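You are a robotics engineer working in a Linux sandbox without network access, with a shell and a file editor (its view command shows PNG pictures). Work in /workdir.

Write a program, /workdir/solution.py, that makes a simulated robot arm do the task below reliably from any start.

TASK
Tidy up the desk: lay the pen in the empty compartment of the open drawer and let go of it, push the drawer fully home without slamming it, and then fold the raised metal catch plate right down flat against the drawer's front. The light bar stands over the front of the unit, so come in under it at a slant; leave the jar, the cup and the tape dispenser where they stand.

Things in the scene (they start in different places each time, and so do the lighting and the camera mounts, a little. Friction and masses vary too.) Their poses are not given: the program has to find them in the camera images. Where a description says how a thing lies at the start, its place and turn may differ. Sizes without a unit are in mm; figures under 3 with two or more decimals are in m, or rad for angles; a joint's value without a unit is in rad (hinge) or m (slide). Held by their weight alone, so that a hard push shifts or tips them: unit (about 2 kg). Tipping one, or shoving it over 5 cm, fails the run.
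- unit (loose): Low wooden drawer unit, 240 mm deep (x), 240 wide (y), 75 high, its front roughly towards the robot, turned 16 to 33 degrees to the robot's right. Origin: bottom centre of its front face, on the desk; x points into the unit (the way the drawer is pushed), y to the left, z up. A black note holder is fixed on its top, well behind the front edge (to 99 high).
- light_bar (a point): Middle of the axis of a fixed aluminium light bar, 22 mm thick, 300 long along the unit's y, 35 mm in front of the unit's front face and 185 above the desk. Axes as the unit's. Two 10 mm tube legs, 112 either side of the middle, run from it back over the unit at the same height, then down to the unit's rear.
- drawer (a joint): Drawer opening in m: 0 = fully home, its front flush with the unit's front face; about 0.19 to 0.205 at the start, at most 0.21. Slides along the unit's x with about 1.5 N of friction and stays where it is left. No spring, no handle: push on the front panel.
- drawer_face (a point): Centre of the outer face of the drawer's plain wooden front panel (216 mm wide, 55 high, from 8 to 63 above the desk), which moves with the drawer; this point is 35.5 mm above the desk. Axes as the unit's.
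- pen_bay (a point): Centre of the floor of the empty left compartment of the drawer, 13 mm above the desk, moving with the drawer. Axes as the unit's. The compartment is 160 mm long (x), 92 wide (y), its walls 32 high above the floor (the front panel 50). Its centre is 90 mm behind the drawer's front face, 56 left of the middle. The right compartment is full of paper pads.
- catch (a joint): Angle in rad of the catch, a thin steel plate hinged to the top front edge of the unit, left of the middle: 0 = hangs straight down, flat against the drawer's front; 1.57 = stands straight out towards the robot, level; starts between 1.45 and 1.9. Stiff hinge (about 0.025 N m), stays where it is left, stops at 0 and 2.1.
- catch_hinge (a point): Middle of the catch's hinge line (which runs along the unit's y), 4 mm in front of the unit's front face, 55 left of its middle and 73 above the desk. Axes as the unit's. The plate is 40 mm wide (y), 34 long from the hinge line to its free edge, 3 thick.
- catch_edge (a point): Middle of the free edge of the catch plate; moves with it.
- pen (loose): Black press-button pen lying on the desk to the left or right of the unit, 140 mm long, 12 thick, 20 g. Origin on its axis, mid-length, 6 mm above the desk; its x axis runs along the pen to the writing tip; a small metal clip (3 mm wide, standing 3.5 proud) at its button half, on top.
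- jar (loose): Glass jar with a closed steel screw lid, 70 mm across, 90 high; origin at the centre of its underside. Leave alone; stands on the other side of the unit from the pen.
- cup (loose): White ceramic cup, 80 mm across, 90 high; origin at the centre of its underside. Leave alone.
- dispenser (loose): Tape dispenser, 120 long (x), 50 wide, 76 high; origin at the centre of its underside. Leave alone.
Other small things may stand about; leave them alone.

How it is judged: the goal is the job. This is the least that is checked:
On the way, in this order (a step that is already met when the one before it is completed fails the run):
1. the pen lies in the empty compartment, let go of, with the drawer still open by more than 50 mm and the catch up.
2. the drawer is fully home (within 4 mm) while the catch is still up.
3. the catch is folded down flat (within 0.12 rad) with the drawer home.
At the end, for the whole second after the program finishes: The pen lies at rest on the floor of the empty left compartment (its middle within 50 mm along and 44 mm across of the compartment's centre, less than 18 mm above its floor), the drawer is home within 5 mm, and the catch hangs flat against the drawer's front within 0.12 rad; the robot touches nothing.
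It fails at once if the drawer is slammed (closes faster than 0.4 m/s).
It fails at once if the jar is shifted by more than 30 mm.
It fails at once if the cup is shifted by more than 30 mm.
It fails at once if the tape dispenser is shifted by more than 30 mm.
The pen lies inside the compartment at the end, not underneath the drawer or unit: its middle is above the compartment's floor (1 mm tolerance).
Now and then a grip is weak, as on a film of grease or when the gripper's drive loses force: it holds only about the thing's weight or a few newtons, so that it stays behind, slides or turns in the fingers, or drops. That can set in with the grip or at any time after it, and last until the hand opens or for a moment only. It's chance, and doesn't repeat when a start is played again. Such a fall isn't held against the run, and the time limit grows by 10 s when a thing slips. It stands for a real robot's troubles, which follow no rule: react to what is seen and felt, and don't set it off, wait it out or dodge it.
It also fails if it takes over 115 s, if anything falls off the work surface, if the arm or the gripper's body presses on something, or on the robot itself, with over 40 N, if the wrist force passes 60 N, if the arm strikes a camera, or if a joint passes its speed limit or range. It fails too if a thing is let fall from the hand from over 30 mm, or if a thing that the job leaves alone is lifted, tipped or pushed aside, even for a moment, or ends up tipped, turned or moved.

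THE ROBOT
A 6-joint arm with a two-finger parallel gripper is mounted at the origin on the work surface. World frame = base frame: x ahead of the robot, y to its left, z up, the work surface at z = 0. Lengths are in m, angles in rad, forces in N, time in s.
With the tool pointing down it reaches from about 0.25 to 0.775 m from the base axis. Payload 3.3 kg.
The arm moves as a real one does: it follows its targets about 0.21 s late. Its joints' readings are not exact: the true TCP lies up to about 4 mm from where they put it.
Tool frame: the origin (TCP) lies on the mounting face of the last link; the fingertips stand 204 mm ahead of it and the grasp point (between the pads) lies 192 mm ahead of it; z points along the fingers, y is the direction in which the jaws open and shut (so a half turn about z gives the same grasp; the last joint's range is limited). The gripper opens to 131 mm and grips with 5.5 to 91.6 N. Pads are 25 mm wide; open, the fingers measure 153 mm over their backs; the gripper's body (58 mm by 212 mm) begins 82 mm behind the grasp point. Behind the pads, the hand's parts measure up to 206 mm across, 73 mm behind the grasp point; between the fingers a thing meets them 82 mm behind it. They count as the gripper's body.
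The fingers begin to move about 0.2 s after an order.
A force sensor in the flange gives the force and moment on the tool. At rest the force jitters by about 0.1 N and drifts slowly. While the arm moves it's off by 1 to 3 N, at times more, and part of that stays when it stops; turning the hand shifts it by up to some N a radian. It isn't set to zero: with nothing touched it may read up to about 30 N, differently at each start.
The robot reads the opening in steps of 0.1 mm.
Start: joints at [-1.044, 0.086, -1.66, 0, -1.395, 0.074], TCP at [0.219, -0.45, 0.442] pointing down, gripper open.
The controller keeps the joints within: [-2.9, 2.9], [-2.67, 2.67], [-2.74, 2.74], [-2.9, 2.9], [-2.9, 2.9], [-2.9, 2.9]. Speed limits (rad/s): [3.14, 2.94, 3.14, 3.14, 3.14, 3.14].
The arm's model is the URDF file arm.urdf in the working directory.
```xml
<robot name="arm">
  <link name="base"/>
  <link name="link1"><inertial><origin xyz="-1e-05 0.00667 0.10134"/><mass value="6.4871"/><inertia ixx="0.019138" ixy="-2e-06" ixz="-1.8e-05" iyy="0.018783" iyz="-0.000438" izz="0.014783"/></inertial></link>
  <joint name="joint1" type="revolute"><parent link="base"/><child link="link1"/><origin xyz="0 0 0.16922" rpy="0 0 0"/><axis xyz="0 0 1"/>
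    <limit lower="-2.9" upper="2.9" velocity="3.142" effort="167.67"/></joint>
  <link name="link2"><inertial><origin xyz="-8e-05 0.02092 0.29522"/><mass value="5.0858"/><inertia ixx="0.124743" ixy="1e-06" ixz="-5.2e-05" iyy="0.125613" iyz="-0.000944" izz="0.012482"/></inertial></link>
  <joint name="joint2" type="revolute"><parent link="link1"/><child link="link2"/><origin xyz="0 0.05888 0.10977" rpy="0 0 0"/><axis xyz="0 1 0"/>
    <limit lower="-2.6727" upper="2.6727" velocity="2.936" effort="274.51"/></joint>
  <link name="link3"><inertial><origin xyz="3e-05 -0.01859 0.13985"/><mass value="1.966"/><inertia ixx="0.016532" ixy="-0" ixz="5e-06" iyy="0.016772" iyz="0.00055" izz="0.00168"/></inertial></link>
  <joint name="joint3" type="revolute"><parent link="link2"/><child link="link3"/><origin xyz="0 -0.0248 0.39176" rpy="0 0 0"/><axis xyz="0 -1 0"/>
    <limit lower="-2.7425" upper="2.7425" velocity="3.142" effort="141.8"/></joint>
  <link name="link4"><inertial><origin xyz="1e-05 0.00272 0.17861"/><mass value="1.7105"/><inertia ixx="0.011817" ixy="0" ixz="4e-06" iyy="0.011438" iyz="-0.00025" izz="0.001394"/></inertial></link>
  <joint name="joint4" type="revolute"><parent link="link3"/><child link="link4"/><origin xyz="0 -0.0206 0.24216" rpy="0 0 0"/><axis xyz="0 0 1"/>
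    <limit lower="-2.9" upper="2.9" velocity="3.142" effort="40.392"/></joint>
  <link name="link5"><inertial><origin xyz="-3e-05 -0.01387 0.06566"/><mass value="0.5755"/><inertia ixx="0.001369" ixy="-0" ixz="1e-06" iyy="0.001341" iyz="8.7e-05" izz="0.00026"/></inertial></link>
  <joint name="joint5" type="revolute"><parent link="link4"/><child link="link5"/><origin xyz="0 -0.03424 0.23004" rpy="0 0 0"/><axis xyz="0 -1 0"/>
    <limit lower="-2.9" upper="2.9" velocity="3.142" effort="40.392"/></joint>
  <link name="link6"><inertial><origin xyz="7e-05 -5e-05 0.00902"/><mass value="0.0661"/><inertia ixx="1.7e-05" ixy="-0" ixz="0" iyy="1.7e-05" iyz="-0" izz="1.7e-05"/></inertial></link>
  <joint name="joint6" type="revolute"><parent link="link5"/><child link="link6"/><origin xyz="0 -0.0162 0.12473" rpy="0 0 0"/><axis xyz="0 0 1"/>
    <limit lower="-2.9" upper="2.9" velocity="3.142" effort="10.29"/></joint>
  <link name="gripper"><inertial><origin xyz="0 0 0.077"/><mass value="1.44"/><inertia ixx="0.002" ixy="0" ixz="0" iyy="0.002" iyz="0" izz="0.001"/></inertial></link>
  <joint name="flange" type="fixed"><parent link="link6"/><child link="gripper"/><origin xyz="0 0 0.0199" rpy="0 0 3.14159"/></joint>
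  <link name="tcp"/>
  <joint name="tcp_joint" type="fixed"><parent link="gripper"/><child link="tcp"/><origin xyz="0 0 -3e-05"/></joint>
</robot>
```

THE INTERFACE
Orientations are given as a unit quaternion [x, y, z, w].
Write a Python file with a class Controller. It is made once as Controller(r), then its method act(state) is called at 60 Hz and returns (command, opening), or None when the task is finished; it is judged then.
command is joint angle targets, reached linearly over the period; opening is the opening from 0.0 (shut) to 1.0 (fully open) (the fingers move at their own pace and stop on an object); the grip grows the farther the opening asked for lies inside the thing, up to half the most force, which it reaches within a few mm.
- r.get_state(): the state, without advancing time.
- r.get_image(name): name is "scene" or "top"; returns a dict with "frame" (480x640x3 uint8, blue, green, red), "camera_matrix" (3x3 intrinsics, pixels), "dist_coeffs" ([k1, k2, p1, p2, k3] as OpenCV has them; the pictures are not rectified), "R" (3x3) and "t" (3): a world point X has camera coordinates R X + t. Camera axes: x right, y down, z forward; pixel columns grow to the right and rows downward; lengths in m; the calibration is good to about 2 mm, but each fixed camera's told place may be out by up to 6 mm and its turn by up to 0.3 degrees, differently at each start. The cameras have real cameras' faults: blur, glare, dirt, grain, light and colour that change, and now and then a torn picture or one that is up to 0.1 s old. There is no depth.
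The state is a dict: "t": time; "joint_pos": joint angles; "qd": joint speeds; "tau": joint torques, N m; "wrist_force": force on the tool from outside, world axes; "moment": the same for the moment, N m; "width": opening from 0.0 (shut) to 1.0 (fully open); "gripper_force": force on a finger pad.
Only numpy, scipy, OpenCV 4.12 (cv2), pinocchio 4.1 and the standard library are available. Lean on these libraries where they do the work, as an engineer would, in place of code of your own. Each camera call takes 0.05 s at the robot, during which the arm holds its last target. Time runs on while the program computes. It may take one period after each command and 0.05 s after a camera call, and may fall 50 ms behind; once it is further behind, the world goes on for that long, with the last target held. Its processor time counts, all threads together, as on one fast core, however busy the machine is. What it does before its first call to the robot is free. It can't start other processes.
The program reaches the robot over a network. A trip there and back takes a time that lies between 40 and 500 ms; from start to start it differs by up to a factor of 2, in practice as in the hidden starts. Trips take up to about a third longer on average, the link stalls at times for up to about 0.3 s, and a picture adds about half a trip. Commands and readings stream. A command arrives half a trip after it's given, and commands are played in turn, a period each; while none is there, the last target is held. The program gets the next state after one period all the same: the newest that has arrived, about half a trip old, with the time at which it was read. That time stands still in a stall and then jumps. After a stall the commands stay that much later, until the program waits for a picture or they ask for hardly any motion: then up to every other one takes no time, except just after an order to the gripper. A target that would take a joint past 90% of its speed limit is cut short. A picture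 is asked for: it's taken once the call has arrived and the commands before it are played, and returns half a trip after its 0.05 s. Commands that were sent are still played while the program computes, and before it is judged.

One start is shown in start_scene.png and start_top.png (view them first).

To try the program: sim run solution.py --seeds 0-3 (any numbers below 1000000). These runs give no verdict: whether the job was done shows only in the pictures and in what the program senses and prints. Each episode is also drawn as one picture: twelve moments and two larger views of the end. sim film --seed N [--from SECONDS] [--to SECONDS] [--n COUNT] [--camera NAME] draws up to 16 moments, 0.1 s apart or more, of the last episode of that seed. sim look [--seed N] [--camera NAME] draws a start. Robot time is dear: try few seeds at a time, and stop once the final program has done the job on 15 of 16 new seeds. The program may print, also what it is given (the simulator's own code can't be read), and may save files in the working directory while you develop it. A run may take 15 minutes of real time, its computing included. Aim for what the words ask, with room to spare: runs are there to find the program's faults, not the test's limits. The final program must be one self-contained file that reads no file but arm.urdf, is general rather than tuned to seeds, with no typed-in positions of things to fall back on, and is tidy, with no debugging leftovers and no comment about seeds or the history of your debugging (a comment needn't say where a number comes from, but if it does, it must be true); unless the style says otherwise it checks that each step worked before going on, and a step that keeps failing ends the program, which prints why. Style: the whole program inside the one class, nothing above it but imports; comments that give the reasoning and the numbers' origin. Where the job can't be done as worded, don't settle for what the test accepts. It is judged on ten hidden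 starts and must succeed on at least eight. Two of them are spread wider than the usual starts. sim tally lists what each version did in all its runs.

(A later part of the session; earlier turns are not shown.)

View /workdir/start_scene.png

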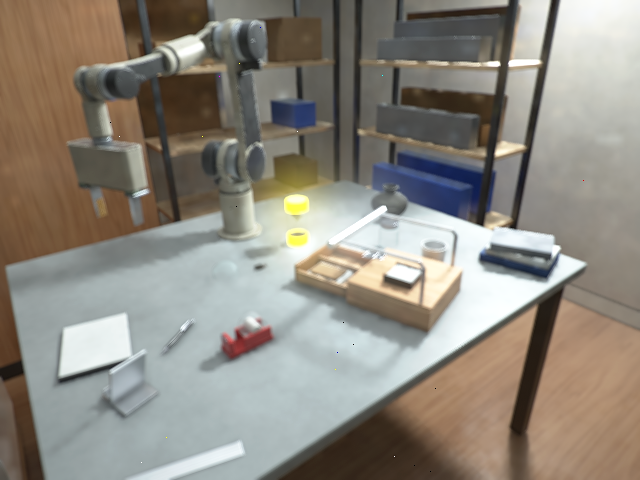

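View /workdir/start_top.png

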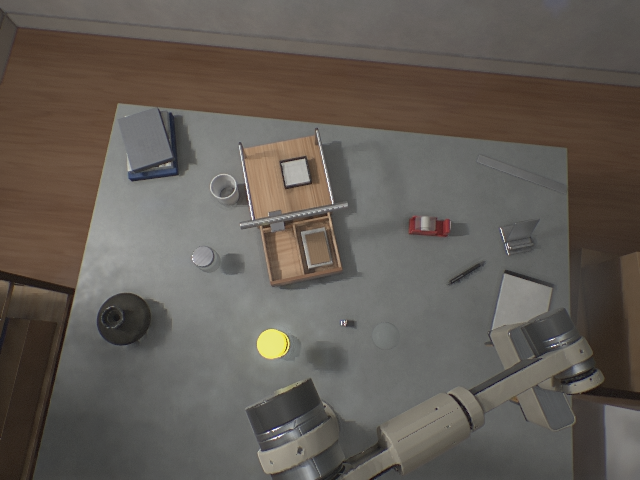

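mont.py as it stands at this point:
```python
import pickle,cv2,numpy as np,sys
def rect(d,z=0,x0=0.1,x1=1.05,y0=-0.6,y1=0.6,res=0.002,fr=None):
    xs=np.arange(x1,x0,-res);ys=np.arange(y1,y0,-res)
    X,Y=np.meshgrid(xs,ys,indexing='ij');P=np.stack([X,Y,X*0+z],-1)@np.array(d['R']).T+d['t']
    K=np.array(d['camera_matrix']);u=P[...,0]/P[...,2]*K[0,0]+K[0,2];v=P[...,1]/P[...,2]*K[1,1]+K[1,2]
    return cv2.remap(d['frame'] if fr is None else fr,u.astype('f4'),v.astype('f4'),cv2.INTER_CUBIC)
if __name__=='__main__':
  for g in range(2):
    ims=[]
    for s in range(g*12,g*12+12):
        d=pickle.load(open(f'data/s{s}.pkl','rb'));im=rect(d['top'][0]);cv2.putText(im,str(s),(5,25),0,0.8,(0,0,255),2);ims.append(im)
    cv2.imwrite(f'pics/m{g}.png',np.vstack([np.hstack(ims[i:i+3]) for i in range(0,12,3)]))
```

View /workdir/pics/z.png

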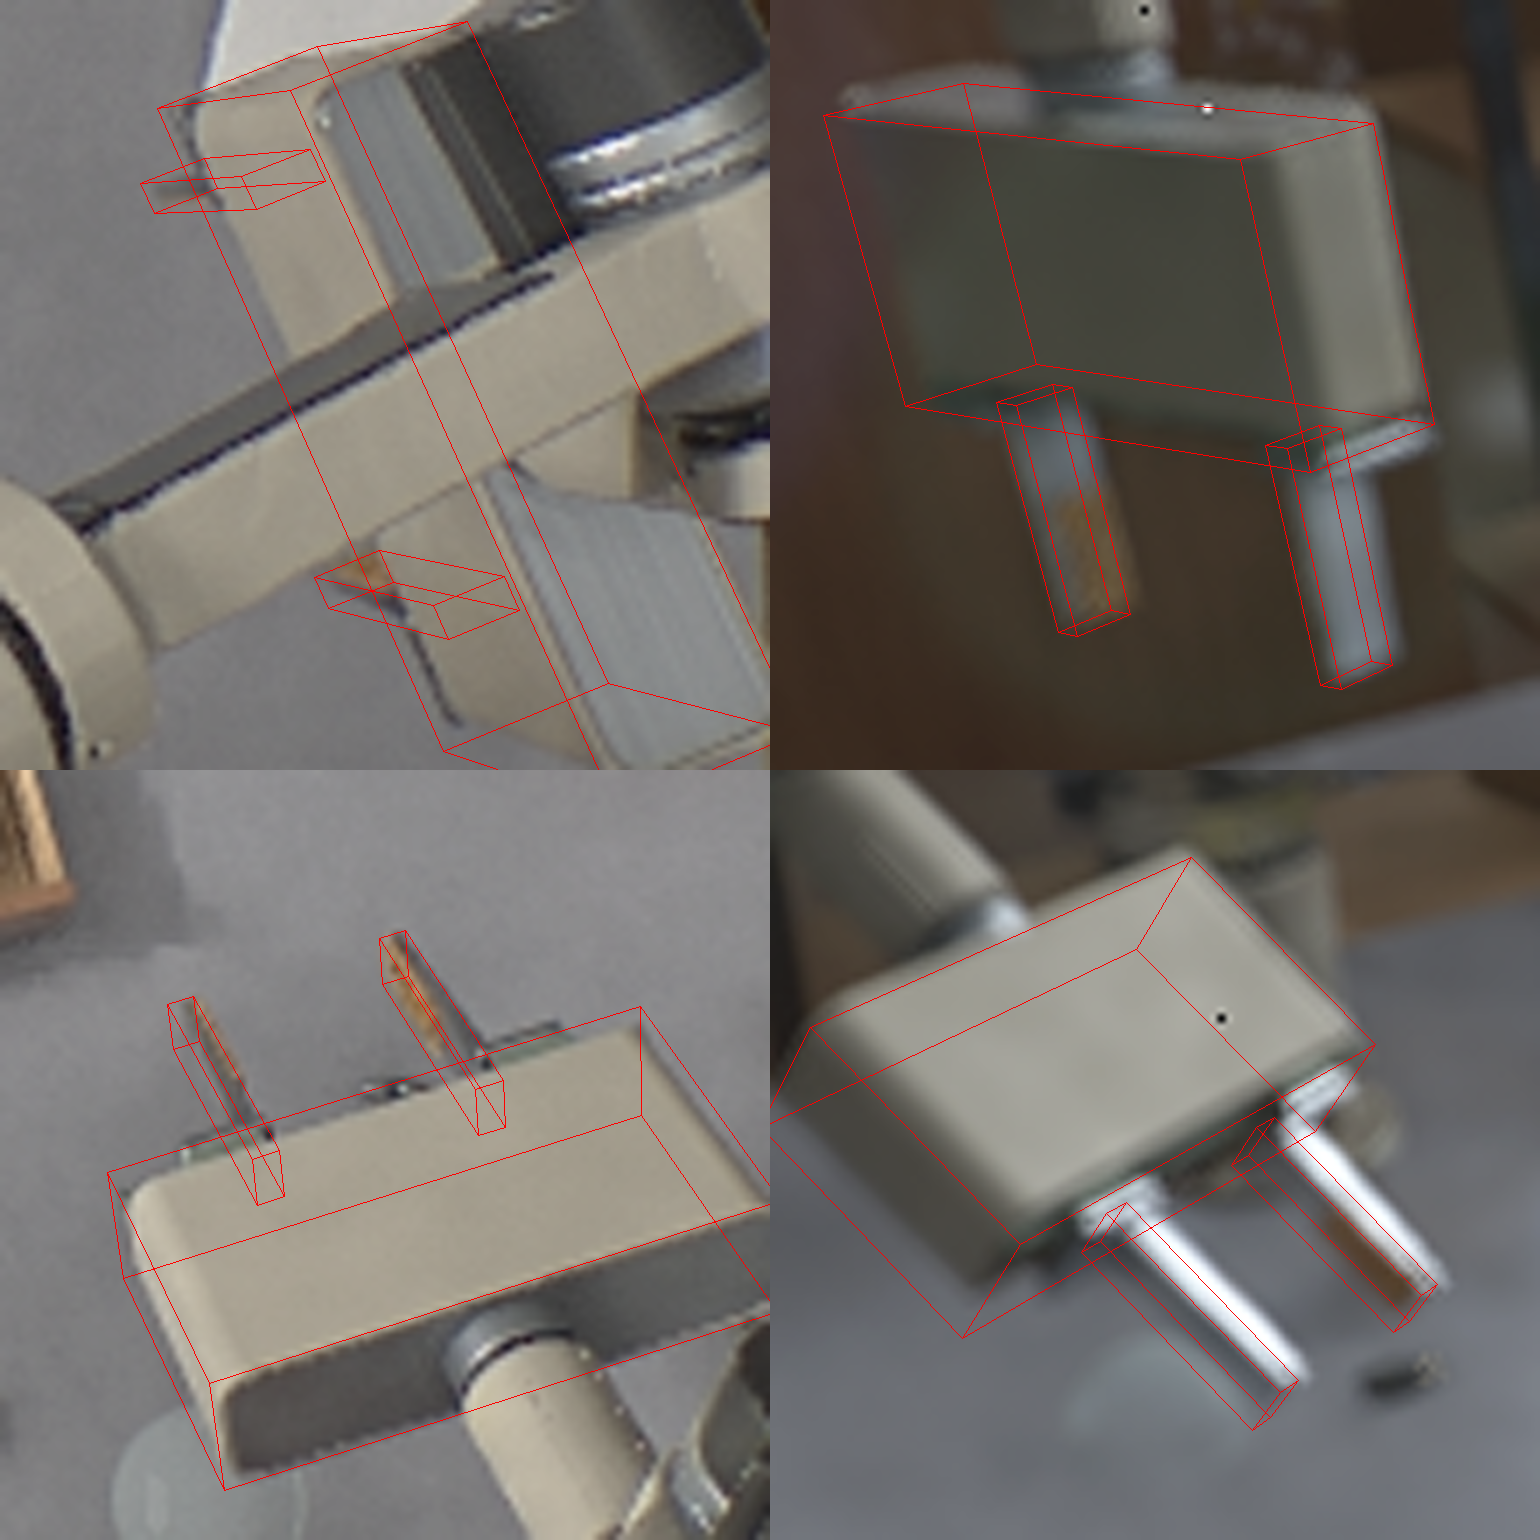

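```bash
cd /workdir; cat > pv.py <<'E'
import pickle,cv2,numpy as np
from mont import rect
from scipy.ndimage import map_coordinates
pts={0:(121,230,108,298),1:(690,290,685,358),2:(1280,328,1350,333),3:(468,706,479,775),4:(790,742,793,811),5:(1413,710,1431,776),6:(400,1262,468,1258),7:(1028,1242,1097,1245),8:(1650,1207,1693,1262),9:(492,1682,543,1642),10:(985,1722,1049,1749),11:(1412,1656,1394,1722)}
ims=[]
for s,(a,b,c,e) in pts.items():
    d=pickle.load(open(f'data/s{s}.pkl','rb'));t=d['top'][0];fr=(t['frame'].astype('f4')+d['top'][1]['frame'])/2
    f=lambda u,v:np.array([1.05-(v%475)*.002,.6-(u%600)*.002])
    A,B=f(a,b),f(c,e);C=(A+B)/2;u=(B-A)/np.linalg.norm(B-A);n=np.array([-u[1],u[0]])
    S,W=np.meshgrid(np.arange(-.1,.1,.00025),np.arange(-.025,.025,.00025));P=C+S[...,None]*u+W[...,None]*n;P=np.dstack([P,S*0])@np.array(t['R']).T+t['t'];K=np.array(t['camera_matrix'])
    im=cv2.remap(fr,(P[...,0]/P[...,2]*K[0,0]+K[0,2]).astype('f4'),(P[...,1]/P[...,2]*K[1,1]+K[1,2]).astype('f4'),cv2.INTER_CUBIC);im=np.clip(im*150/np.median(im),0,255).astype('u1')
    for x in(-70,0,70):cv2.line(im,(400+x*4,0),(400+x*4,40),(0,0,255))
    ims.append(im)
cv2.imwrite('pics/z.png',np.vstack([np.hstack(ims[i:i+2]) for i in range(0,12,2)]))
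E
python3 pv.py
```

View /workdir/pics/z.png

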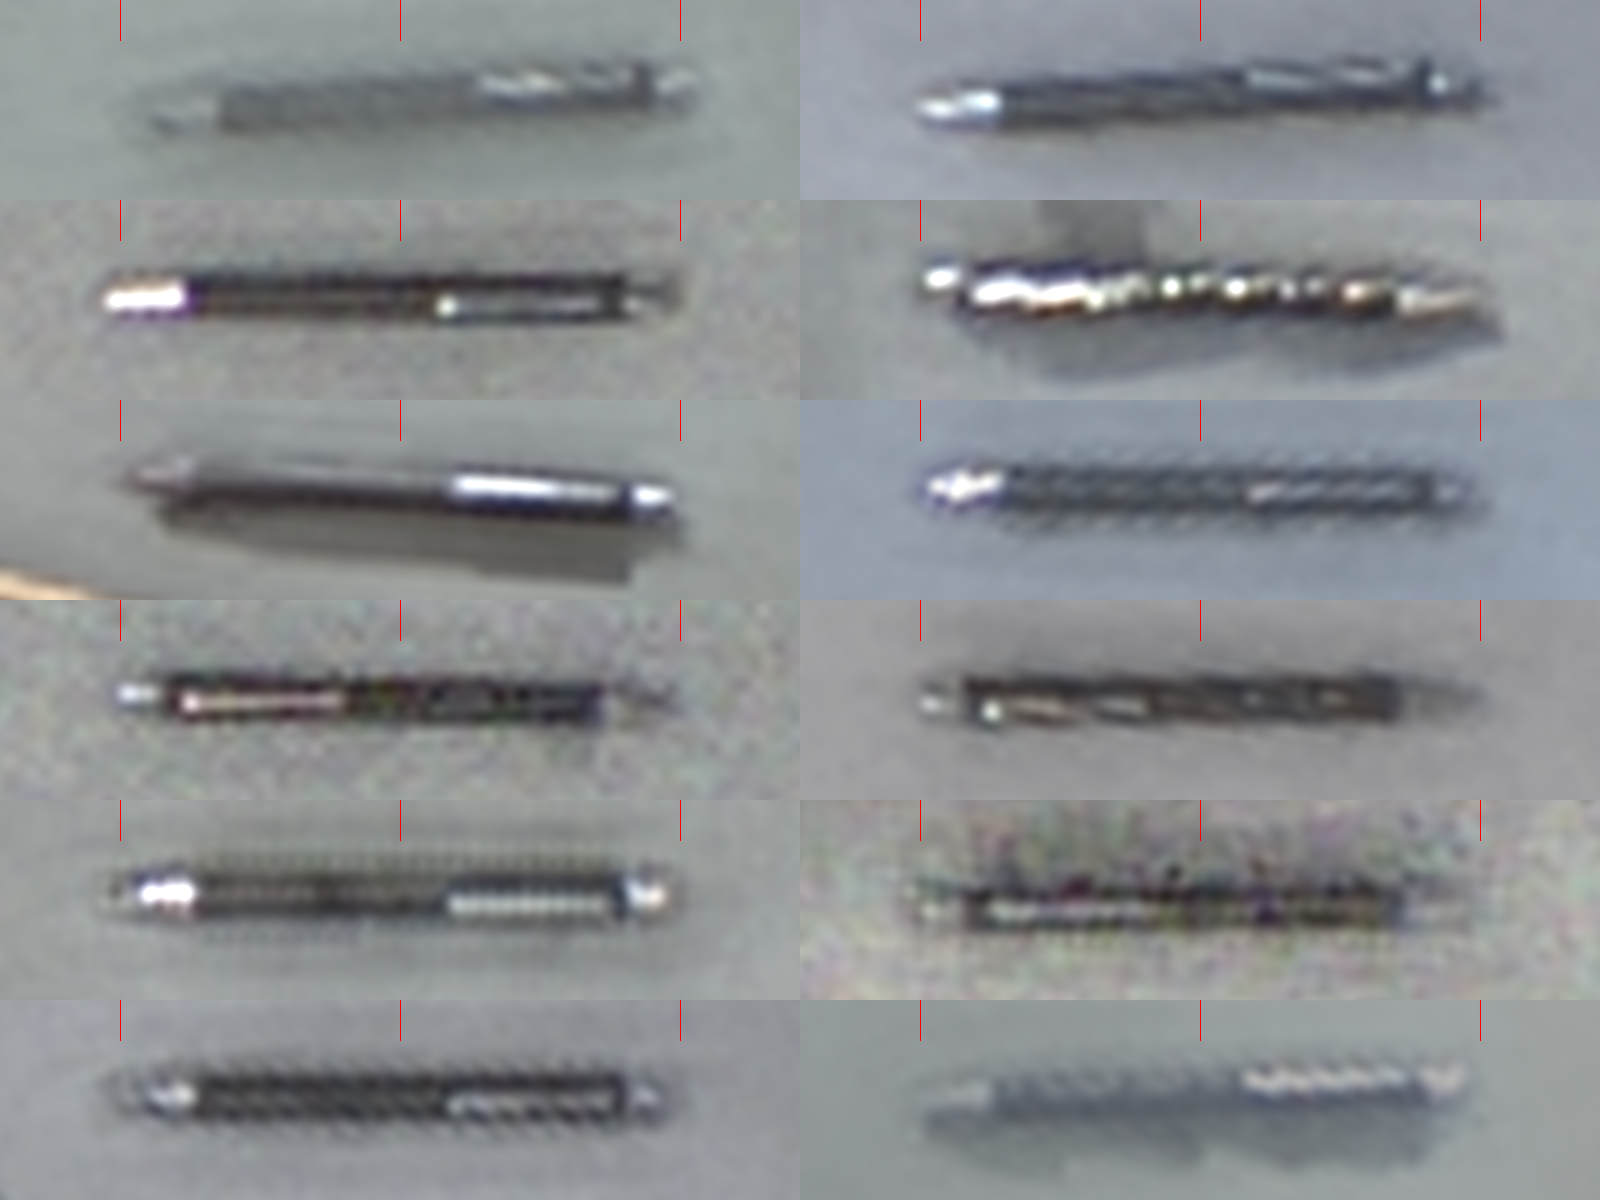

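```bash
cd /workdir; cat > vis.py <<'E'
import itertools
import cv2
import numpy as np
from scipy.ndimage import gaussian_filter1d, map_coordinates
from scipy.optimize import least_squares, minimize
from scipy.spatial.transform import Rotation
class V:
    shift=np.zeros(2)
    def load(self,shots):
        s=shots[0]
        self.K=np.array(s['camera_matrix'],float);self.Rt=np.column_stack([s['R'],s['t']])
        frames=[]
        for s in shots:
            f=s['frame'].astype(np.float32)
            frames.append(f/np.median(self._plan_view(f,0,0.01).reshape(-1,3),axis=0))
        return np.median(frames,axis=0)
    def _project(self,P):
        c=(P@self.Rt[:,:3].T+self.Rt[:,3])@self.K.T
        return c[...,:2]/c[...,2:]+self.shift
    AREA=np.array([[0.2,-0.6],[0.95,0.6]])
    def _plan_view(self,img,z,res):
        x,y=np.meshgrid(*(np.arange(a,b,res) for a,b in self.AREA.T))
        return self._sample(img,np.dstack([x,y,np.full_like(x,z)]))
    def _sample(self,img,P):
        return cv2.remap(img,self._project(P).astype(np.float32),None,cv2.INTER_LINEAR,borderMode=cv2.BORDER_REPLICATE)
    @staticmethod
    def _place(pose,P):
        return np.asarray(P)@Rotation.from_euler('z',pose[2]).as_matrix().T+[pose[0],pose[1],0]
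    def _fit_edges(self,img,model,p,reaches):
        for reach in reaches:
            u,n=model(p)
            s=np.arange(-reach,reach+0.01,0.25)
            t=n[:,::-1]*[1,-1]
            grid=u[:,None,None]+s[:,None,None]*n[:,None,None]+np.arange(-2,3)[:,None]*t[:,None,None]
            prof=map_coordinates(img,[grid[...,1],grid[...,0]],order=1,mode='nearest').mean(2)
            fall=-gaussian_filter1d(prof,3,axis=1,order=1,mode='nearest')
            k=fall.argmax(1);w=fall.max(1)
            target=u+s[k,None]*n
            w=np.clip(w/np.percentile(w,60),0,1)
            miss=lambda p:((model(p)[0]-target)*n).sum(1)
            p=least_squares(lambda p:w*miss(p),p,loss='cauchy',f_scale=0.4,x_scale='jac').x
        self.dbg=(target,miss(p),w)
        return p,np.mean((abs(miss(p))<0.8)&(w>0.3))
    def _unit_outline(self,p):
        d=p[3];eye=-self.Rt[:,:3].T@self.Rt[:,3]
        rows=[((0.24,-.09),(0.24,.09),(1,0),0,.075),((-d,-.095),(-d,.095),(-1,0),.008,.063)]
        for s in(1,-1):
            rows+=[((-d+.02,s*.106),(-d+.13,s*.106),(0,s),.008,.045),((.03,s*.12),(.21,s*.12),(0,s),0,.075)]
        P=[];N=[]
        for a,b,n,lo,hi in rows:
            n=self._place((0,0,p[2]),[*n,0]);e=self._place(p,np.linspace([*a,hi],[*b,hi],14))
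            e[(eye-e)@n>0,2]=lo
            P.append(e);N.append(np.tile(n,(14,1)))
        ax=self._place(p,np.linspace([-.035,-.09,.185],[-.035,.02,.185],14))
        n=np.cross(self._place((0,0,p[2]),[0,1,0]),eye-ax);n/=np.linalg.norm(n,axis=1,keepdims=True)
        P+=[ax+.011*n,ax-.011*n];N+=[-n,n]
        P=np.vstack(P);u=self._project(P);n=self._project(P+.001*np.vstack(N))-u
        return u,n/np.linalg.norm(n,axis=1,keepdims=True)
    def _find_unit(self,img):
        warm=img[...,2]-img[...,0]
        res=.005
        v=self._plan_view(img,.05,res)
        wood=np.clip((v[...,2]-v[...,0])/(v[...,2]+v[...,0])/.15,0,1)
        g=np.arange(-.28,.2801,res);X,Y=np.meshgrid(g,g)
        wood=cv2.copyMakeBorder(wood,*[len(g)//2]*4,cv2.BORDER_CONSTANT,value=0)
        best=(-1e9,)
        for yaw in np.radians(np.arange(-10,61,2.5)):
            x=X*np.cos(yaw)+Y*np.sin(yaw);y=Y*np.cos(yaw)-X*np.sin(yaw)
            out=np.maximum(np.maximum(x-.245,-.205-x),abs(y)-np.where(x>0,.122,.108))
            T=np.where(abs(out)<.03,-np.sign(out),0).astype(np.float32)
            _,sc,_,loc=cv2.minMaxLoc(cv2.matchTemplate(wood,T,cv2.TM_CCORR))
            best=max(best,(sc/(T>0).sum(),*(self.AREA[0]+np.array(loc)*res),yaw))
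        p,q=self._fit_edges(warm,self._unit_outline,np.array([*best[1:],.2]),(6,4,2.5))
        return p,q,best
E
cat > tv.py <<'E'
import pickle,time,cv2,numpy as np
from vis import V
np.set_printoptions(precision=2,suppress=True,linewidth=170)
ims=[];Rs=[]
for s in range(24):
    d=pickle.load(open(f'data/s{s}.pkl','rb'));v=V();t=time.process_time();img=v.load(d['top']);p,q,b=v._find_unit(img)
    r=np.median(v.dbg[1].reshape(-1,14),axis=1);Rs.append(r)
    print(s,p*[1e3,1e3,57.3,1e3],round(q,2),round(b[0],2),(np.array(b[1:])-p[:3])*[1e3,1e3,57.3],r,round(time.process_time()-t,2))
    c=v._project(v._place(p,[0.02,0,.05])).astype(int)-100;S=3
    a=cv2.resize(np.clip(img[c[1]:c[1]+200,c[0]:c[0]+200]*130,0,255).astype('u1'),None,fx=S,fy=S,interpolation=cv2.INTER_CUBIC)
    for u in v._unit_outline(p)[0]:cv2.circle(a,tuple(((u-c+.5)*S-.5).round().astype(int)),1,(255,0,0),-1)
    ims.append(a)
print(np.median(Rs,0),np.std(Rs,0))
cv2.imwrite('pics/z.png',np.vstack([np.hstack([ims[j] for j in r]) for r in((0,1,6),(9,11,20))]))
E
OMP_NUM_THREADS=1 python3 tv.py
```

View /workdir/pics/z.png

```text
0 [621.03 -24.23  16.55 198.22] 0.82 0.71 [ 3.97 -0.77 -1.55] [ 0.   -0.01 -1.57 -0.8  -0.18  0.05 -0.01 -0.49] 0.16
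1 [656.96  55.09  32.28 186.25] 0.8 0.67 [8.04 4.91 0.23] [-0.    0.06 -0.2   1.08 -0.8   0.16 -0.   -0.5 ] 0.17
2 [654.76   8.22  17.19 193.79] 0.82 0.71 [ 0.24 -3.22  0.31] [-0.26  0.   -0.16 -0.22 -1.72 -0.78 -0.24 -0.14] 0.15
3 [666.49 -76.5   25.68 185.48] 0.84 0.7 [ 8.51  1.5  -0.68] [ 0.   -0.01 -0.23  0.01 -1.27 -0.01  0.   -0.  ] 0.17
4 [615.01 110.47  17.33 189.7 ] 0.75 0.81 [ 4.99 -0.47  0.17] [ 0.5  -0.02 -0.22  1.98 -1.52  0.05 -0.   -0.72] 0.17
5 [652.54 -33.23  20.48 181.71] 0.77 0.66 [ 7.46  3.23 -0.48] [ 0.01 -0.02 -0.29  0.39 -0.96  0.23  0.1   0.9 ] 0.18
6 [636.11  77.7   23.09 203.22] 0.71 0.77 [-1.11 -2.7  -0.59] [ 0.01  0.23 -1.74  1.97 -0.26  0.26 -0.25 -0.25] 0.19
7 [670.33  48.22  20.52 184.31] 0.75 0.7 [ 9.67  1.78 -0.51] [-0.12  0.01 -1.48 -1.32 -0.27  0.06 -0.25 -0.23] 0.14
8 [581.36 -33.56  29.66 201.29] 0.81 0.72 [3.64 3.56 0.35] [-0.01  0.05 -1.21  0.45 -0.28  0.3   0.24  0.73] 0.15
9 [ 606.98 -121.71   29.14  198.66] 0.86 0.71 [3.02 1.71 0.86] [-0.02 -0.01 -0.22 -0.45 -1.28 -0.29  0.03  0.22] 0.13
10 [666.47  15.68  18.03 190.19] 0.85 0.71 [ 3.53 -0.68 -0.53] [ 0.25  0.02 -0.26 -0.49 -1.48 -0.51 -0.02 -0.48] 0.13
11 [576.14 -97.18  16.94 188.79] 0.88 0.71 [ 8.86  2.18 -1.94] [ 0.22  0.   -1.05  0.51 -0.2   0.26 -0.11 -0.64] 0.13
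12 [599.77 -21.34  18.61 190.17] 0.85 0.79 [ 5.23  1.34 -1.11] [ 0.01  0.01 -0.21 -0.   -1.29 -0.   -0.    0.5 ] 0.12
13 [635.92 -55.27  20.03 186.43] 0.87 0.69 [ 9.08  0.27 -0.03] [-0.23  0.   -0.25  0.26 -1.5  -0.01 -0.27  0.02] 0.14
14 [631.84  55.41  31.25 193.4 ] 0.87 0.74 [ 3.16 -0.41 -1.25] [ 0.01  0.01 -1.21 -0.08 -0.53 -0.08 -0.02 -0.24] 0.16
15 [629.27 -34.93  16.52 192.06] 0.87 0.75 [ 5.73 -0.07  0.98] [ 0.23 -0.02 -0.27 -0.01 -1.23 -0.12  0.02 -0.77] 0.14
16 [663.45  48.85  20.31 191.69] 0.63 0.73 [ 1.55  1.15 -0.31] [ 0.27 -0.04 -1.71  0.58 -0.03  2.04 -0.01 -0.5 ] 0.12
17 [626.81   1.31  22.74 186.73] 0.87 0.76 [ 8.19  3.69 -0.24] [ 0.09  0.03 -1.15  0.02 -0.29  0.11  0.07  0.03] 0.16
18 [623.83  82.16  17.31 196.45] 0.72 0.78 [ 1.17 -2.16  0.2 ] [ 0.24  0.06 -0.28  2.23 -1.47  0.02  0.02 -0.77] 0.14
19 [655.42 -51.52  17.09 186.88] 0.83 0.72 [9.58 1.52 0.41] [ 0.08  0.02 -0.27  0.13 -1.21  0.02  0.1   0.34] 0.17
20 [614.39 -61.98  24.87 192.96] 0.85 0.77 [5.61 1.98 0.13] [ 0.17 -0.04 -0.28  0.25 -1.23  0.    0.32  0.17] 0.12
21 [631.55 126.07  16.81 193.25] 0.75 0.83 [ 3.45 -1.07  0.69] [-0.01 -0.   -0.23  1.51 -1.77 -0.01 -0.24 -0.26] 0.14
22 [ 625.79 -124.75   26.81  194.  ] 0.85 0.77 [4.21 4.75 0.69] [-0.25 -0.02 -0.18  0.04 -1.32 -0.04 -0.24 -0.01] 0.14
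23 [664.17 -50.68  18.01 193.02] 0.83 0.69 [ 5.83  0.68 -0.51] [-0.01  0.01 -1.18  0.02 -0.33  0.12 -0.22 -0.52] 0.16
[ 0.01  0.   -0.27  0.09 -1.22  0.02 -0.01 -0.23] [0.17 0.05 0.57 0.85 0.56 0.47 0.15 0.45]
/workdir/vis.py:58: RuntimeWarning: invalid value encountered in divide
  return u,n/np.linalg.norm(n,axis=1,keepdims=True)
```

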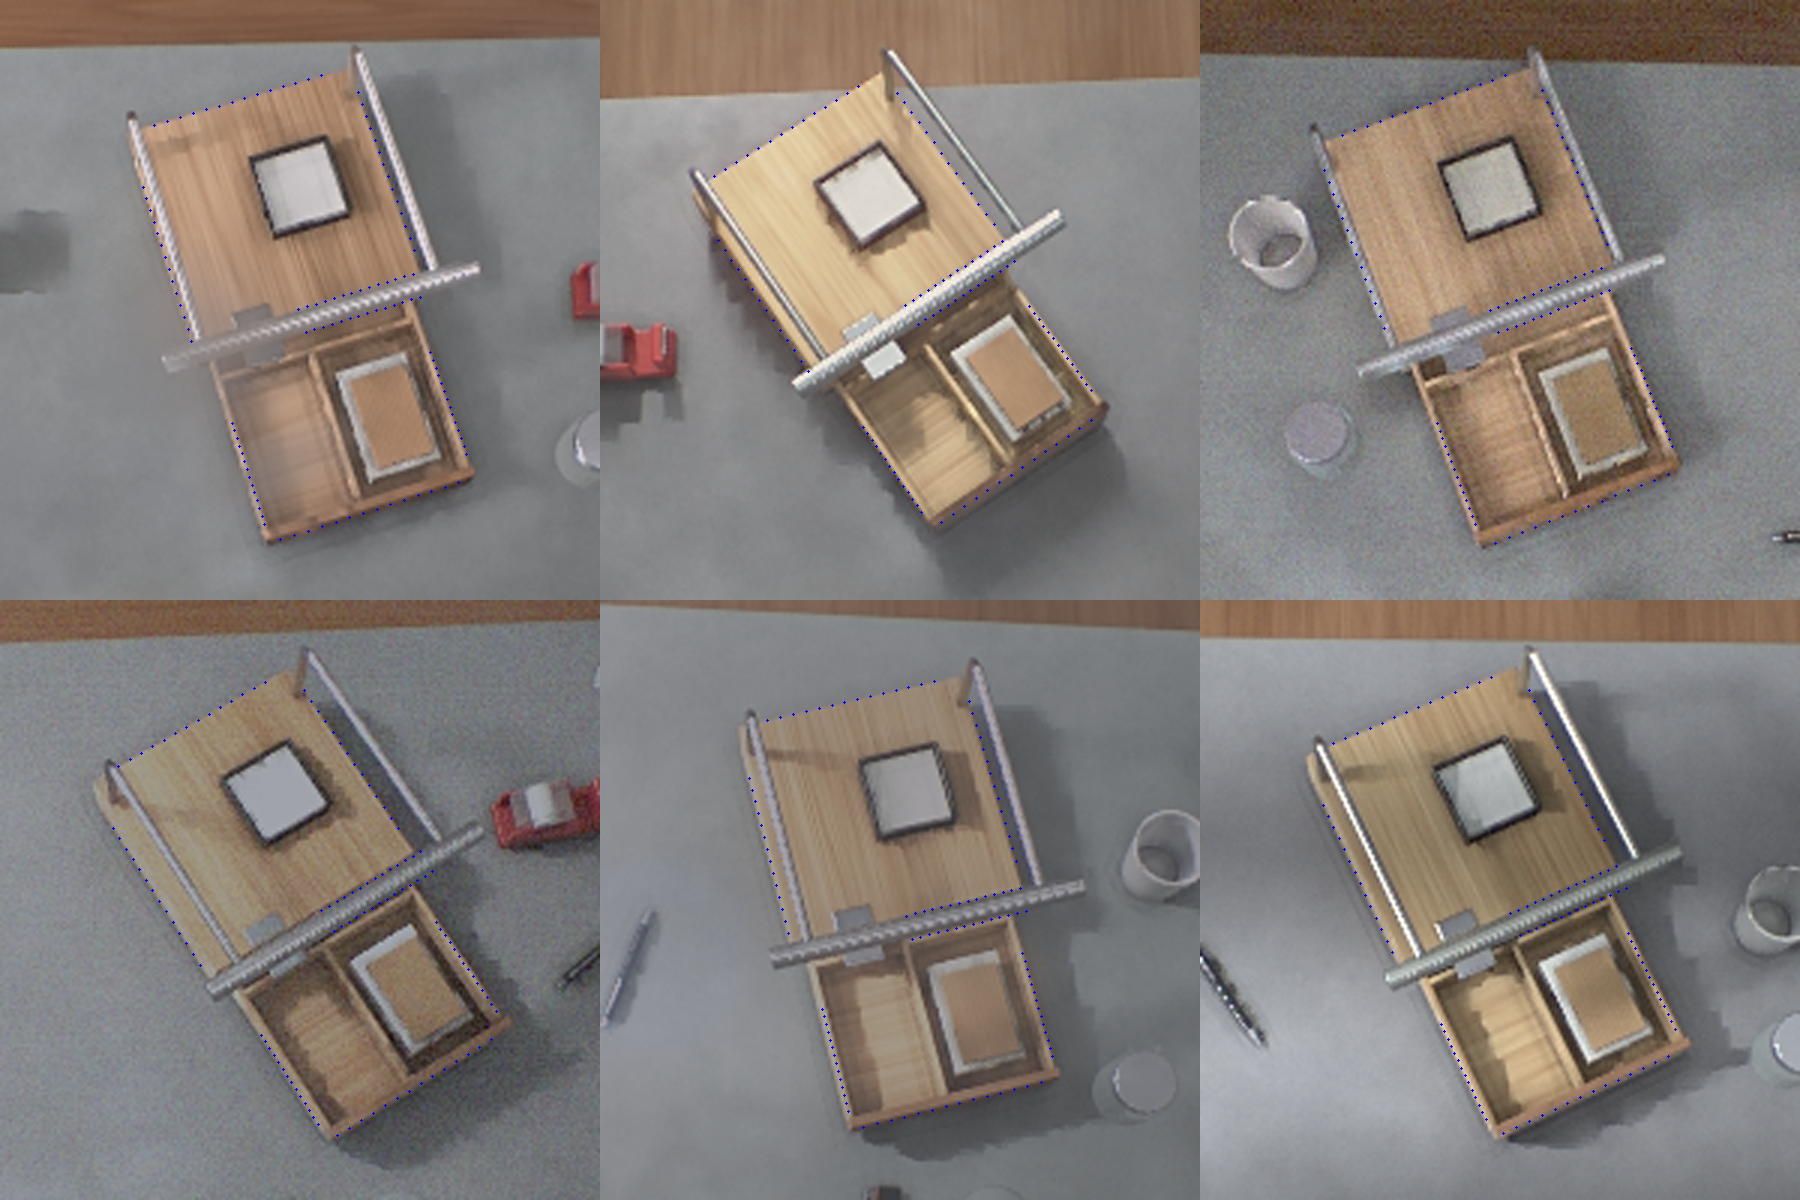

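```bash
cd /workdir; cat > tv2.py <<'E'
import pickle,time,cv2,numpy as np
from vis import V
ims=[]
for s in (1,7,5,16,9,22):
    d=pickle.load(open(f'data/s{s}.pkl','rb'));v=V();img=v.load(d['top']);p,q,b=v._find_unit(img)
    X,Y=np.meshgrid(np.arange(.02,-.24,-.0006),np.arange(.135,-.135,-.0009),indexing='ij')
    a=v._sample(img,v._place(p,np.dstack([X,Y,X*0+.045])))
    w=(a[...,2]-a[...,0]);c=w/(a[...,2]+a[...,0])
    g=lambda x:cv2.cvtColor(np.clip(x,0,255).astype('u1'),8)
    ims.append(np.vstack([np.clip(a*140,0,255).astype('u1'),g(w*250+30),g(c*500+30)]))
cv2.imwrite('pics/z.png',np.hstack(ims))
E
python3 tv2.py
```

View /workdir/pics/z.png

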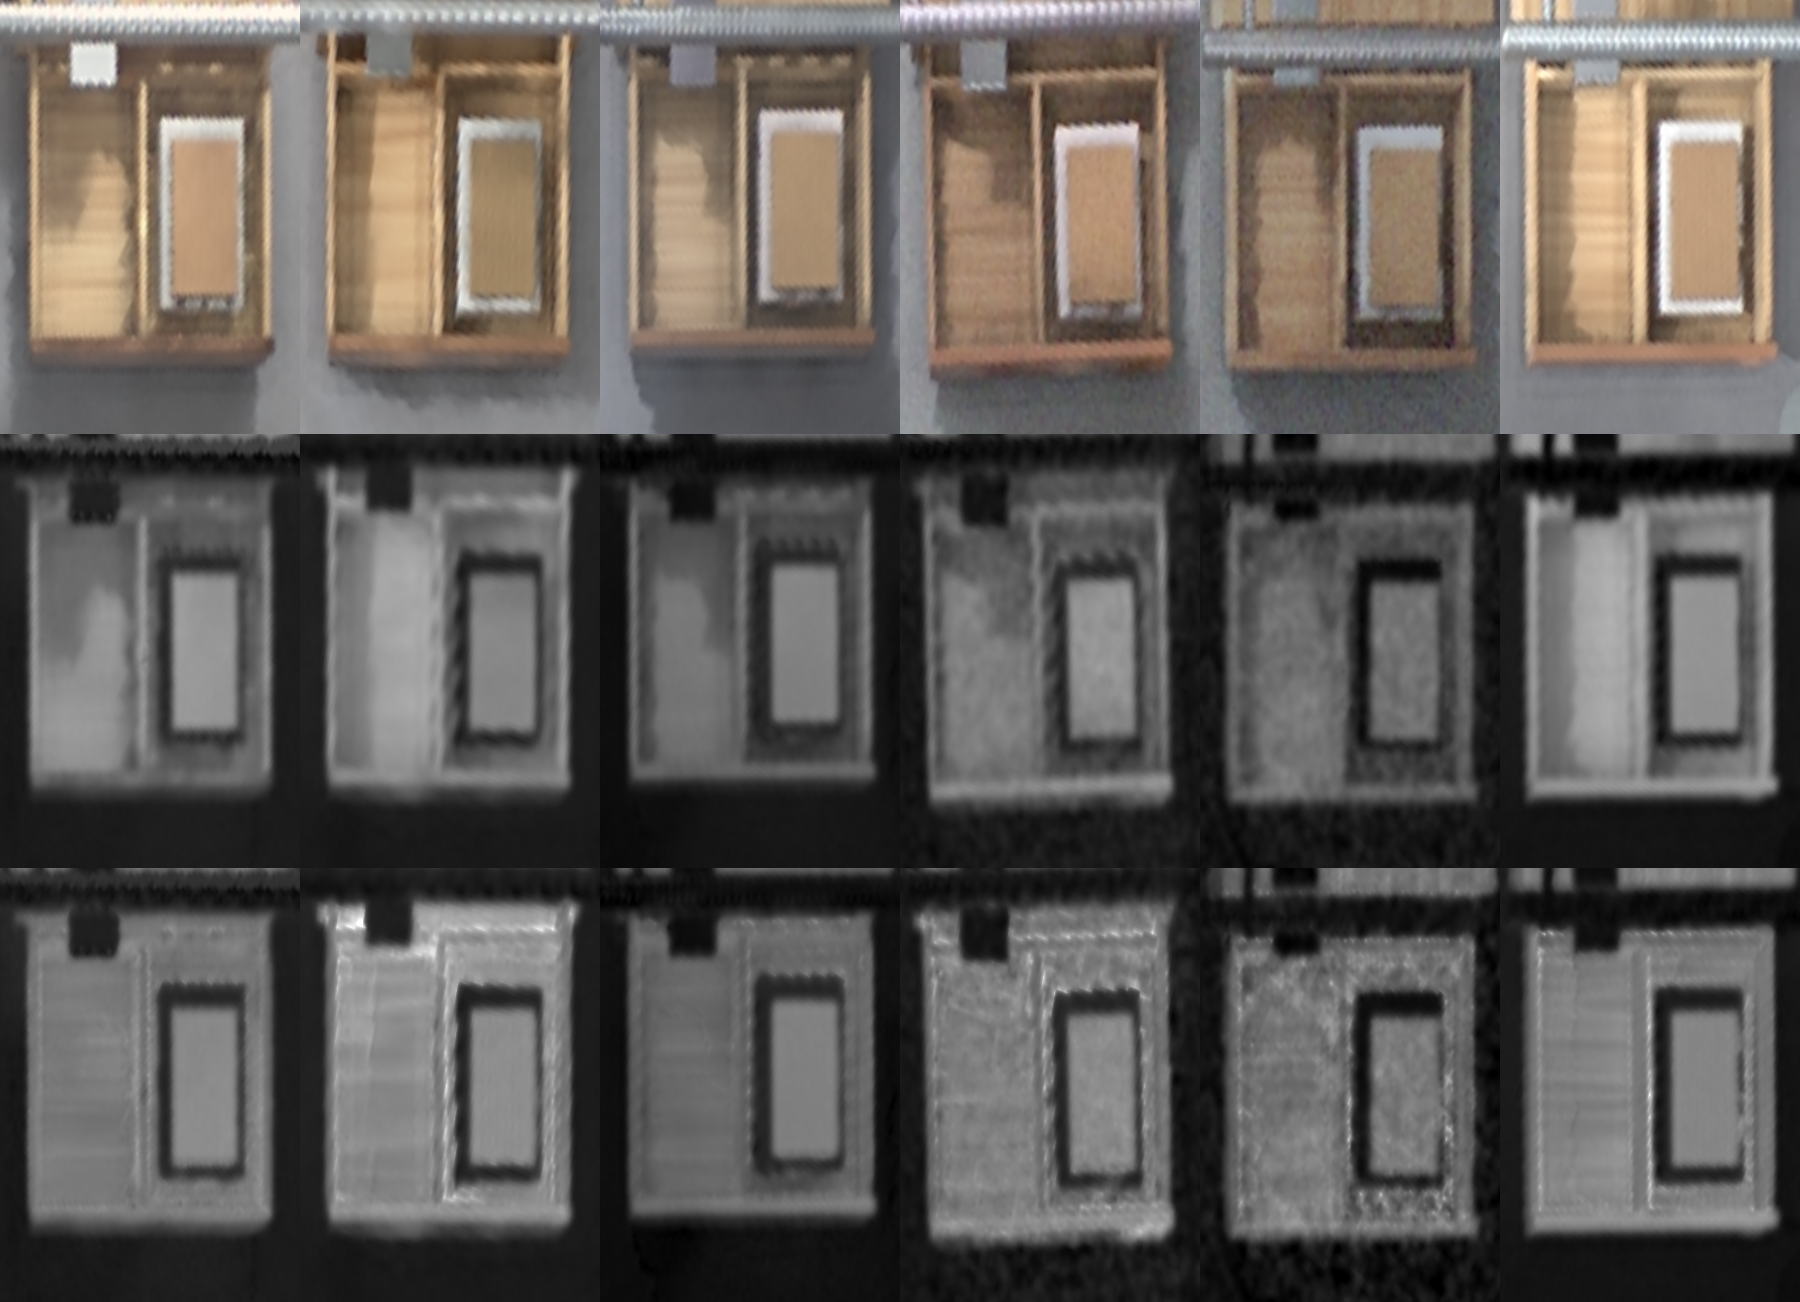

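```bash
cd /workdir; sed -i 's/warm=img\[...,2\]-img\[...,0\]/warm=(img[...,2]-img[...,0])\/(img[...,2]+img[...,0]+.05)/; s/s\*\.106/s*.108/g' vis.py; cat > tv3.py <<'E'
import pickle,time,cv2,numpy as np
from vis import *
np.set_printoptions(precision=1,suppress=True,linewidth=170)
A=[]
for s in range(24):
    d=pickle.load(open(f'data/s{s}.pkl','rb'));v=V();img=v.load(d['top']);p,q,b=v._find_unit(img)
    r=np.median(v.dbg[1].reshape(-1,14),axis=1)
    warm=(img[...,2]-img[...,0])/(img[...,2]+img[...,0]+.05)
    xs=np.arange(-.03,.19,.0005);X,Y=np.meshgrid(xs-p[3],np.arange(-.075,-.035,.002),indexing='ij')
    P=v._place(p,np.dstack([X,Y,X*0+.035]))
    g=gaussian_filter1d(v._sample(warm,P).mean(1),3,order=1)
    f=lambda a,b,sg:xs[np.argmax(np.where((xs>a)&(xs<b),sg*g,-9))]*1e3
    e=np.array([f(.025,.06,1),f(.12,.142,-1),f(.135,.16,1)])
    g=gaussian_filter1d(v._sample(img[...,1],P).mean(1),3,order=1)
    e=np.r_[e,f(.16,.185,1),f(.165,.19,-1)]
    A.append(np.r_[p[3]*1e3,e,p[3]*1e3-e[1]+133])
    print(s,p*[1e3,1e3,57.3,1e3],round(q,2),r,e,A[-1][-1].round(1))
print(np.mean(A,0),np.std(A,0))
E
OMP_NUM_THREADS=1 python3 tv3.py
```

```text
0 [621.3 -24.4  16.2 200.5] 0.77 [ 0.  -0.  -1.  -1.2 -0.2 -0.  -0.3 -0.4] [ 36.5 131.5 145.  170.5 177. ] 202.0
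1 [657.   55.   32.4 187.2] 0.96 [-0.2  0.1 -0.2  0.  -0.3 -0.  -0.   0. ] [ 30.5 125.5 139.5 184.  171.5] 194.7
2 [655.4   3.1  17.7 199. ] 0.66 [-0.7  0.  -1.5 -1.5 -0.  -0.1 -0.3 -0.1] [ 38.  133.5 147.  173.  179.5] 198.5
3 [667.6 -78.5  26.1 186.6] 0.82 [-0.   0.  -1.  -0.7 -0.3 -0.  -0.4 -0.5] [ 33.5 127.5 142.  184.5 173.5] 192.1
4 [615.6 108.3  18.1 191.6] 0.73 [ 0.4 -0.  -0.9  2.  -0.3  0.4 -0.  -0.5] [ 31.  125.  139.  165.  171.5] 199.6
5 [653.  -34.8  20.7 182.3] 0.95 [-0.  -0.  -0.6 -0.1 -0.2 -0.1  0.  -0. ] [ 30.  125.5 139.5 184.5 171.5] 189.8
6 [636.4  77.7  22.9 204.4] 0.73 [ 0.   0.  -1.2  2.  -0.3  0.  -0.3 -0.2] [ 37.5 132.5 145.  171.  177. ] 204.9
7 [670.3  47.9  20.  185.1] 0.75 [-0.3 -0.1 -0.9 -1.8 -0.3 -0.1 -0.2 -0. ] [ 29.5 124.5 137.5 164.  170.5] 193.6
8 [581.5 -33.7  29.4 201. ] 0.88 [-0.2  0.  -0.7  0.5 -0.1  0.  -0.   0. ] [ 36.  130.5 144.5 182.  176. ] 203.5
9 [ 607.9 -123.3   29.3  199.7] 0.86 [-0.1  0.  -0.5 -1.  -0.5 -0.2 -0.1 -0.1] [ 36.5 131.5 147.  170.5 176.5] 201.2
10 [667.   12.7  18.5 192.1] 0.75 [-0.  -0.  -0.9 -1.4 -0.2 -0.1 -0.3 -0.3] [ 33.  128.  141.  167.  173.5] 197.1
11 [576.2 -97.8  16.7 190.3] 0.76 [ 0.   0.   0.9  0.4  0.1  0.2 -0.3 -1. ] [ 37.  132.  145.5 184.  177. ] 191.3
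12 [600.3 -22.6  18.9 190.8] 0.97 [-0.  -0.  -0.2 -0.2 -0.6 -0.4 -0.   0. ] [ 33.5 129.5 144.  180.5 174.5] 194.3
13 [636.8 -56.9  20.4 187.5] 0.99 [-0.2 -0.  -0.6 -0.3 -0.4 -0.2 -0.5 -0.1] [ 33.5 129.  143.  183.  174. ] 191.5
14 [631.3  55.7  31.  193.9] 0.85 [-0.1  0.  -0.3 -0.3 -0.7 -1.  -0.   0. ] [ 32.5 128.  142.  168.  174. ] 198.9
15 [629.3 -35.6  16.9 194.2] 0.89 [-0.   0.  -0.2 -0.3 -0.6 -1.  -0.2 -0.5] [ 34.5 129.  142.5 169.  175. ] 198.2
16 [663.6  49.2  20.2 197.5] 0.65 [ 0.5 -0.  -1.1  0.3 -0.2  2.1 -0.  -0.4] [ 36.5 132.5 146.5 172.5 179. ] 198.0
17 [627.3   1.2  22.5 187.5] 0.99 [ 0.1 -0.  -0.5 -0.2 -0.2 -0.  -0.3 -0.2] [ 33.  127.5 141.  184.  172.5] 193.0
18 [623.7  80.9  17.7 198. ] 0.75 [-0.   0.  -0.2  2.  -0.9  0.2 -0.2 -0.5] [ 32.  127.5 141.  167.  173.5] 203.5
19 [656.  -53.7  17.3 188.6] 0.97 [-0.2  0.  -0.7 -0.3 -0.3 -0.2  0.   0.5] [ 33.5 128.  141.5 167.  173.5] 193.6
20 [615.3 -63.3  25.3 194.3] 0.97 [ 0.3  0.  -0.3 -0.2 -0.5 -0.  -0.  -0.2] [ 35.5 130.  145.  184.5 175.5] 197.3
21 [631.9 124.6  17.3 195.3] 0.67 [-0.3  0.  -0.6  1.4 -1.2  0.2 -0.5 -0. ] [ 33.5 129.  142.  168.  174.5] 199.3
22 [ 627.1 -126.7   27.2  195.1] 0.89 [-0.5  0.  -0.8 -1.  -0.2  0.  -0.2 -0. ] [ 36.5 131.  144.5 170.  176. ] 197.1
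23 [664.3 -50.8  17.7 194.4] 0.96 [ 0.  -0.  -0.5 -0.2 -0.3 -0.1 -0.3 -0.5] [ 33.  128.  141.5 167.  173. ] 199.4
[193.2  34.  129.  142.8 174.2 174.6 197.2] [5.5 2.4 2.5 2.6 7.5 2.3 4.1]
/workdir/vis.py:58: RuntimeWarning: invalid value encountered in divide
  return u,n/np.linalg.norm(n,axis=1,keepdims=True)
```

```bash
cd /workdir; cat > tv4.py <<'E'
import pickle,time,cv2,numpy as np
from vis import *
np.set_printoptions(precision=1,suppress=True,linewidth=190)
G=np.array([.038,.133,-.085,-.028,.035, .095,.175,-.07,.01, .108])
class W(V):
    def _unit_outline(self,p):
        d=p[3];eye=-self.Rt[:,:3].T@self.Rt[:,3];g=G
        rows=[((0.24,-.09),(0.24,.09),(1,0),.075)]
        for s in(1,-1):rows+=[((-d+.02,s*g[9]),(-d+.13,s*g[9]),(0,s),.045)]
        for (x0,x1,y0,y1,z),k in(((g[0]-d,g[1]-d,g[2],g[3],g[4]),1),((*g[5:9],.099),-1)):
            m=.008
            rows+=[((x0,y0+m),(x0,y1-m),(-k,0),z),((x1,y0+m),(x1,y1-m),(k,0),z),((x0+m,y0),(x1-m,y0),(0,-k),z),((x0+m,y1),(x1-m,y1),(0,k),z)]
        P=[];N=[];vis=[]
        for a,b,n,hi in rows:
            n=self._place((0,0,p[2]),[*n,0]);e=self._place(p,np.linspace([*a,hi],[*b,hi],14))
            vis.append((eye-e[7])@n/1.35)
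            P.append(e);N.append(np.tile(n,(14,1)))
        self.vis=vis
        ax=self._place(p,np.linspace([-.035,-.09,.185],[-.035,.02,.185],14))
        n=np.cross(self._place((0,0,p[2]),[0,1,0]),eye-ax);n/=np.linalg.norm(n,axis=1,keepdims=True)
        P+=[ax+.011*n,ax-.011*n];N+=[-n,n]
        P=np.vstack(P);u=self._project(P);n=self._project(P+.001*np.vstack(N))-u
        return u,n/np.linalg.norm(n,axis=1,keepdims=True)
A=[];Vs=[]
for s in range(24):
    d=pickle.load(open(f'data/s{s}.pkl','rb'));v=V();img=v.load(d['top']);p,q,b=v._find_unit(img)
    w=W();w.load(d['top']);warm=(img[...,2]-img[...,0])/(img[...,2]+img[...,0]+.05)
    u,n=w._unit_outline(p);S=np.arange(-5,5,.1)
    g=u[:,None]+S[:,None]*n[:,None];pr=map_coordinates(warm,[g[...,1],g[...,0]],order=1).reshape(-1,14,len(S)).mean(1)
    f=-gaussian_filter1d(pr,6,axis=1,order=1);e=S[f.argmax(1)]*3
    print(s,e,np.round(w.vis[1],2),np.round(w.vis[2],2));A.append(e);Vs.append(w.vis)
print(np.median(A,0),np.std(A,0))
E
OMP_NUM_THREADS=1 python3 tv4.py
```

```text
0 [ -0.    3.9   0.6   1.5  -1.5  -6.3   9.  -12.9   6.6  -0.3  -2.7   0.3   0.9] 0.02 -0.18
1 [  0.3   3.    1.2   6.9  -6.9  -5.4   7.5 -12.6   6.    1.2  -0.6   0.3  -0. ] 0.07 -0.23
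2 [  2.4   6.6   0.3  -0.    0.3  -7.8  10.2 -12.6   3.9   1.2  -5.1   1.5   0.3] 0.03 -0.19
3 [ -0.    7.2   0.6   4.5  -5.1  -6.9   8.7 -12.9   4.8   0.3  -4.8   1.2   1.2] 0.12 -0.28
4 [ -1.2   3.    0.9   6.6  -7.5  -6.6   7.5 -12.9   5.7  -3.6   4.2   0.3   0.9] -0.07 -0.09
5 [ -0.    3.9   0.9   7.5  -7.2  -6.6   8.7 -12.9   6.3  -0.3  -4.5  -0.   -0.3] 0.07 -0.23
6 [  0.3   3.9   0.6   0.6  -0.6  -6.9   9.  -13.2   5.4   1.2  -0.6   1.2   0.3] -0.03 -0.13
7 [  2.1   3.3   1.2   8.1  -8.1  -6.6   8.1 -12.9   4.8   0.6  -2.7   0.6   0.3] 0.0 -0.16
8 [  0.9   5.4   0.6   1.8  -2.4  -6.3   8.7 -12.6   6.6   0.6  -5.4   0.3  -0.6] 0.07 -0.23
9 [  0.3   6.3   1.2   1.2  -1.2  -6.    9.  -12.6  11.4  -0.3  -5.1   0.3  -0. ] 0.14 -0.3
10 [  0.6   3.3   0.3   4.8  -4.8  10.2   8.4 -12.9   5.4  -0.   -5.1   0.9   0.9] 0.01 -0.17
11 [ -0.   -2.1  -0.    0.9  -1.2  -6.9   9.6 -12.9   7.2   0.6  -5.7   0.6   3.6] 0.06 -0.22
12 [ -0.    1.8   1.8   3.9  -3.3  -6.    7.8 -12.9   5.4   2.4  -2.4  -0.   -0.3] 0.03 -0.19
13 [  0.6   3.9   1.2   4.2  -3.6  -5.7   8.7 -13.2   5.1  -1.2  -4.2   1.8   0.6] 0.06 -0.22
14 [  0.3   2.4   2.1   5.1  -4.8  -5.4   7.8 -13.2   5.1  -1.5  -2.7   0.3   0.3] 0.04 -0.2
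15 [ -0.    2.4   2.1   3.3  -3.9  -6.    7.5 -12.9   5.7  -1.8  -2.4   0.6   1.2] 0.04 -0.2
16 [ -2.1   3.3  -0.    1.2  -0.3  -7.8   9.9 -12.6   5.1   8.4 -11.1   0.3   1.2] -0.01 -0.15
17 [ -0.3   3.3   0.9   4.8  -5.4  -6.9   8.7 -13.2   6.   -0.9  -2.4   0.6   0.6] 0.04 -0.2
18 [ -0.    0.9   2.4   5.7  -5.1  -4.8   7.2 -13.2   5.4  -2.7  -1.5   0.3   1.5] -0.06 -0.1
19 [  0.3   3.9   0.9   3.9  -4.8  -6.9   8.7 -12.9   4.5   0.3  -3.6  -0.3  -1.5] 0.05 -0.21
20 [ -0.    4.2   1.2   2.1  -2.7  -6.    8.1 -13.2   7.8  -0.6  -3.6   0.3   0.9] 0.09 -0.25
21 [  0.6   2.1   3.6   4.5  -3.6  -3.9   6.  -12.9   4.2  -1.8  -3.    2.1   0.3] -0.07 -0.09
22 [  1.8   7.8   0.6   1.2  -1.8  -7.2   9.6 -12.9   6.6  -1.8  -4.2   0.6  -0. ] 0.14 -0.3
23 [  0.9   3.9   1.2   4.8  -4.5  -6.3   8.4 -12.9   4.8  -0.9  -3.3   0.6   1.2] 0.06 -0.22
[  0.3   3.6   0.9   4.   -3.8  -6.3   8.7 -12.9   5.4  -0.3  -3.5   0.4   0.4] [0.9 2.  0.8 2.3 2.3 3.4 0.9 0.2 1.5 2.2 2.6 0.6 0.9]
/workdir/vis.py:58: RuntimeWarning: invalid value encountered in divide
  return u,n/np.linalg.norm(n,axis=1,keepdims=True)
```

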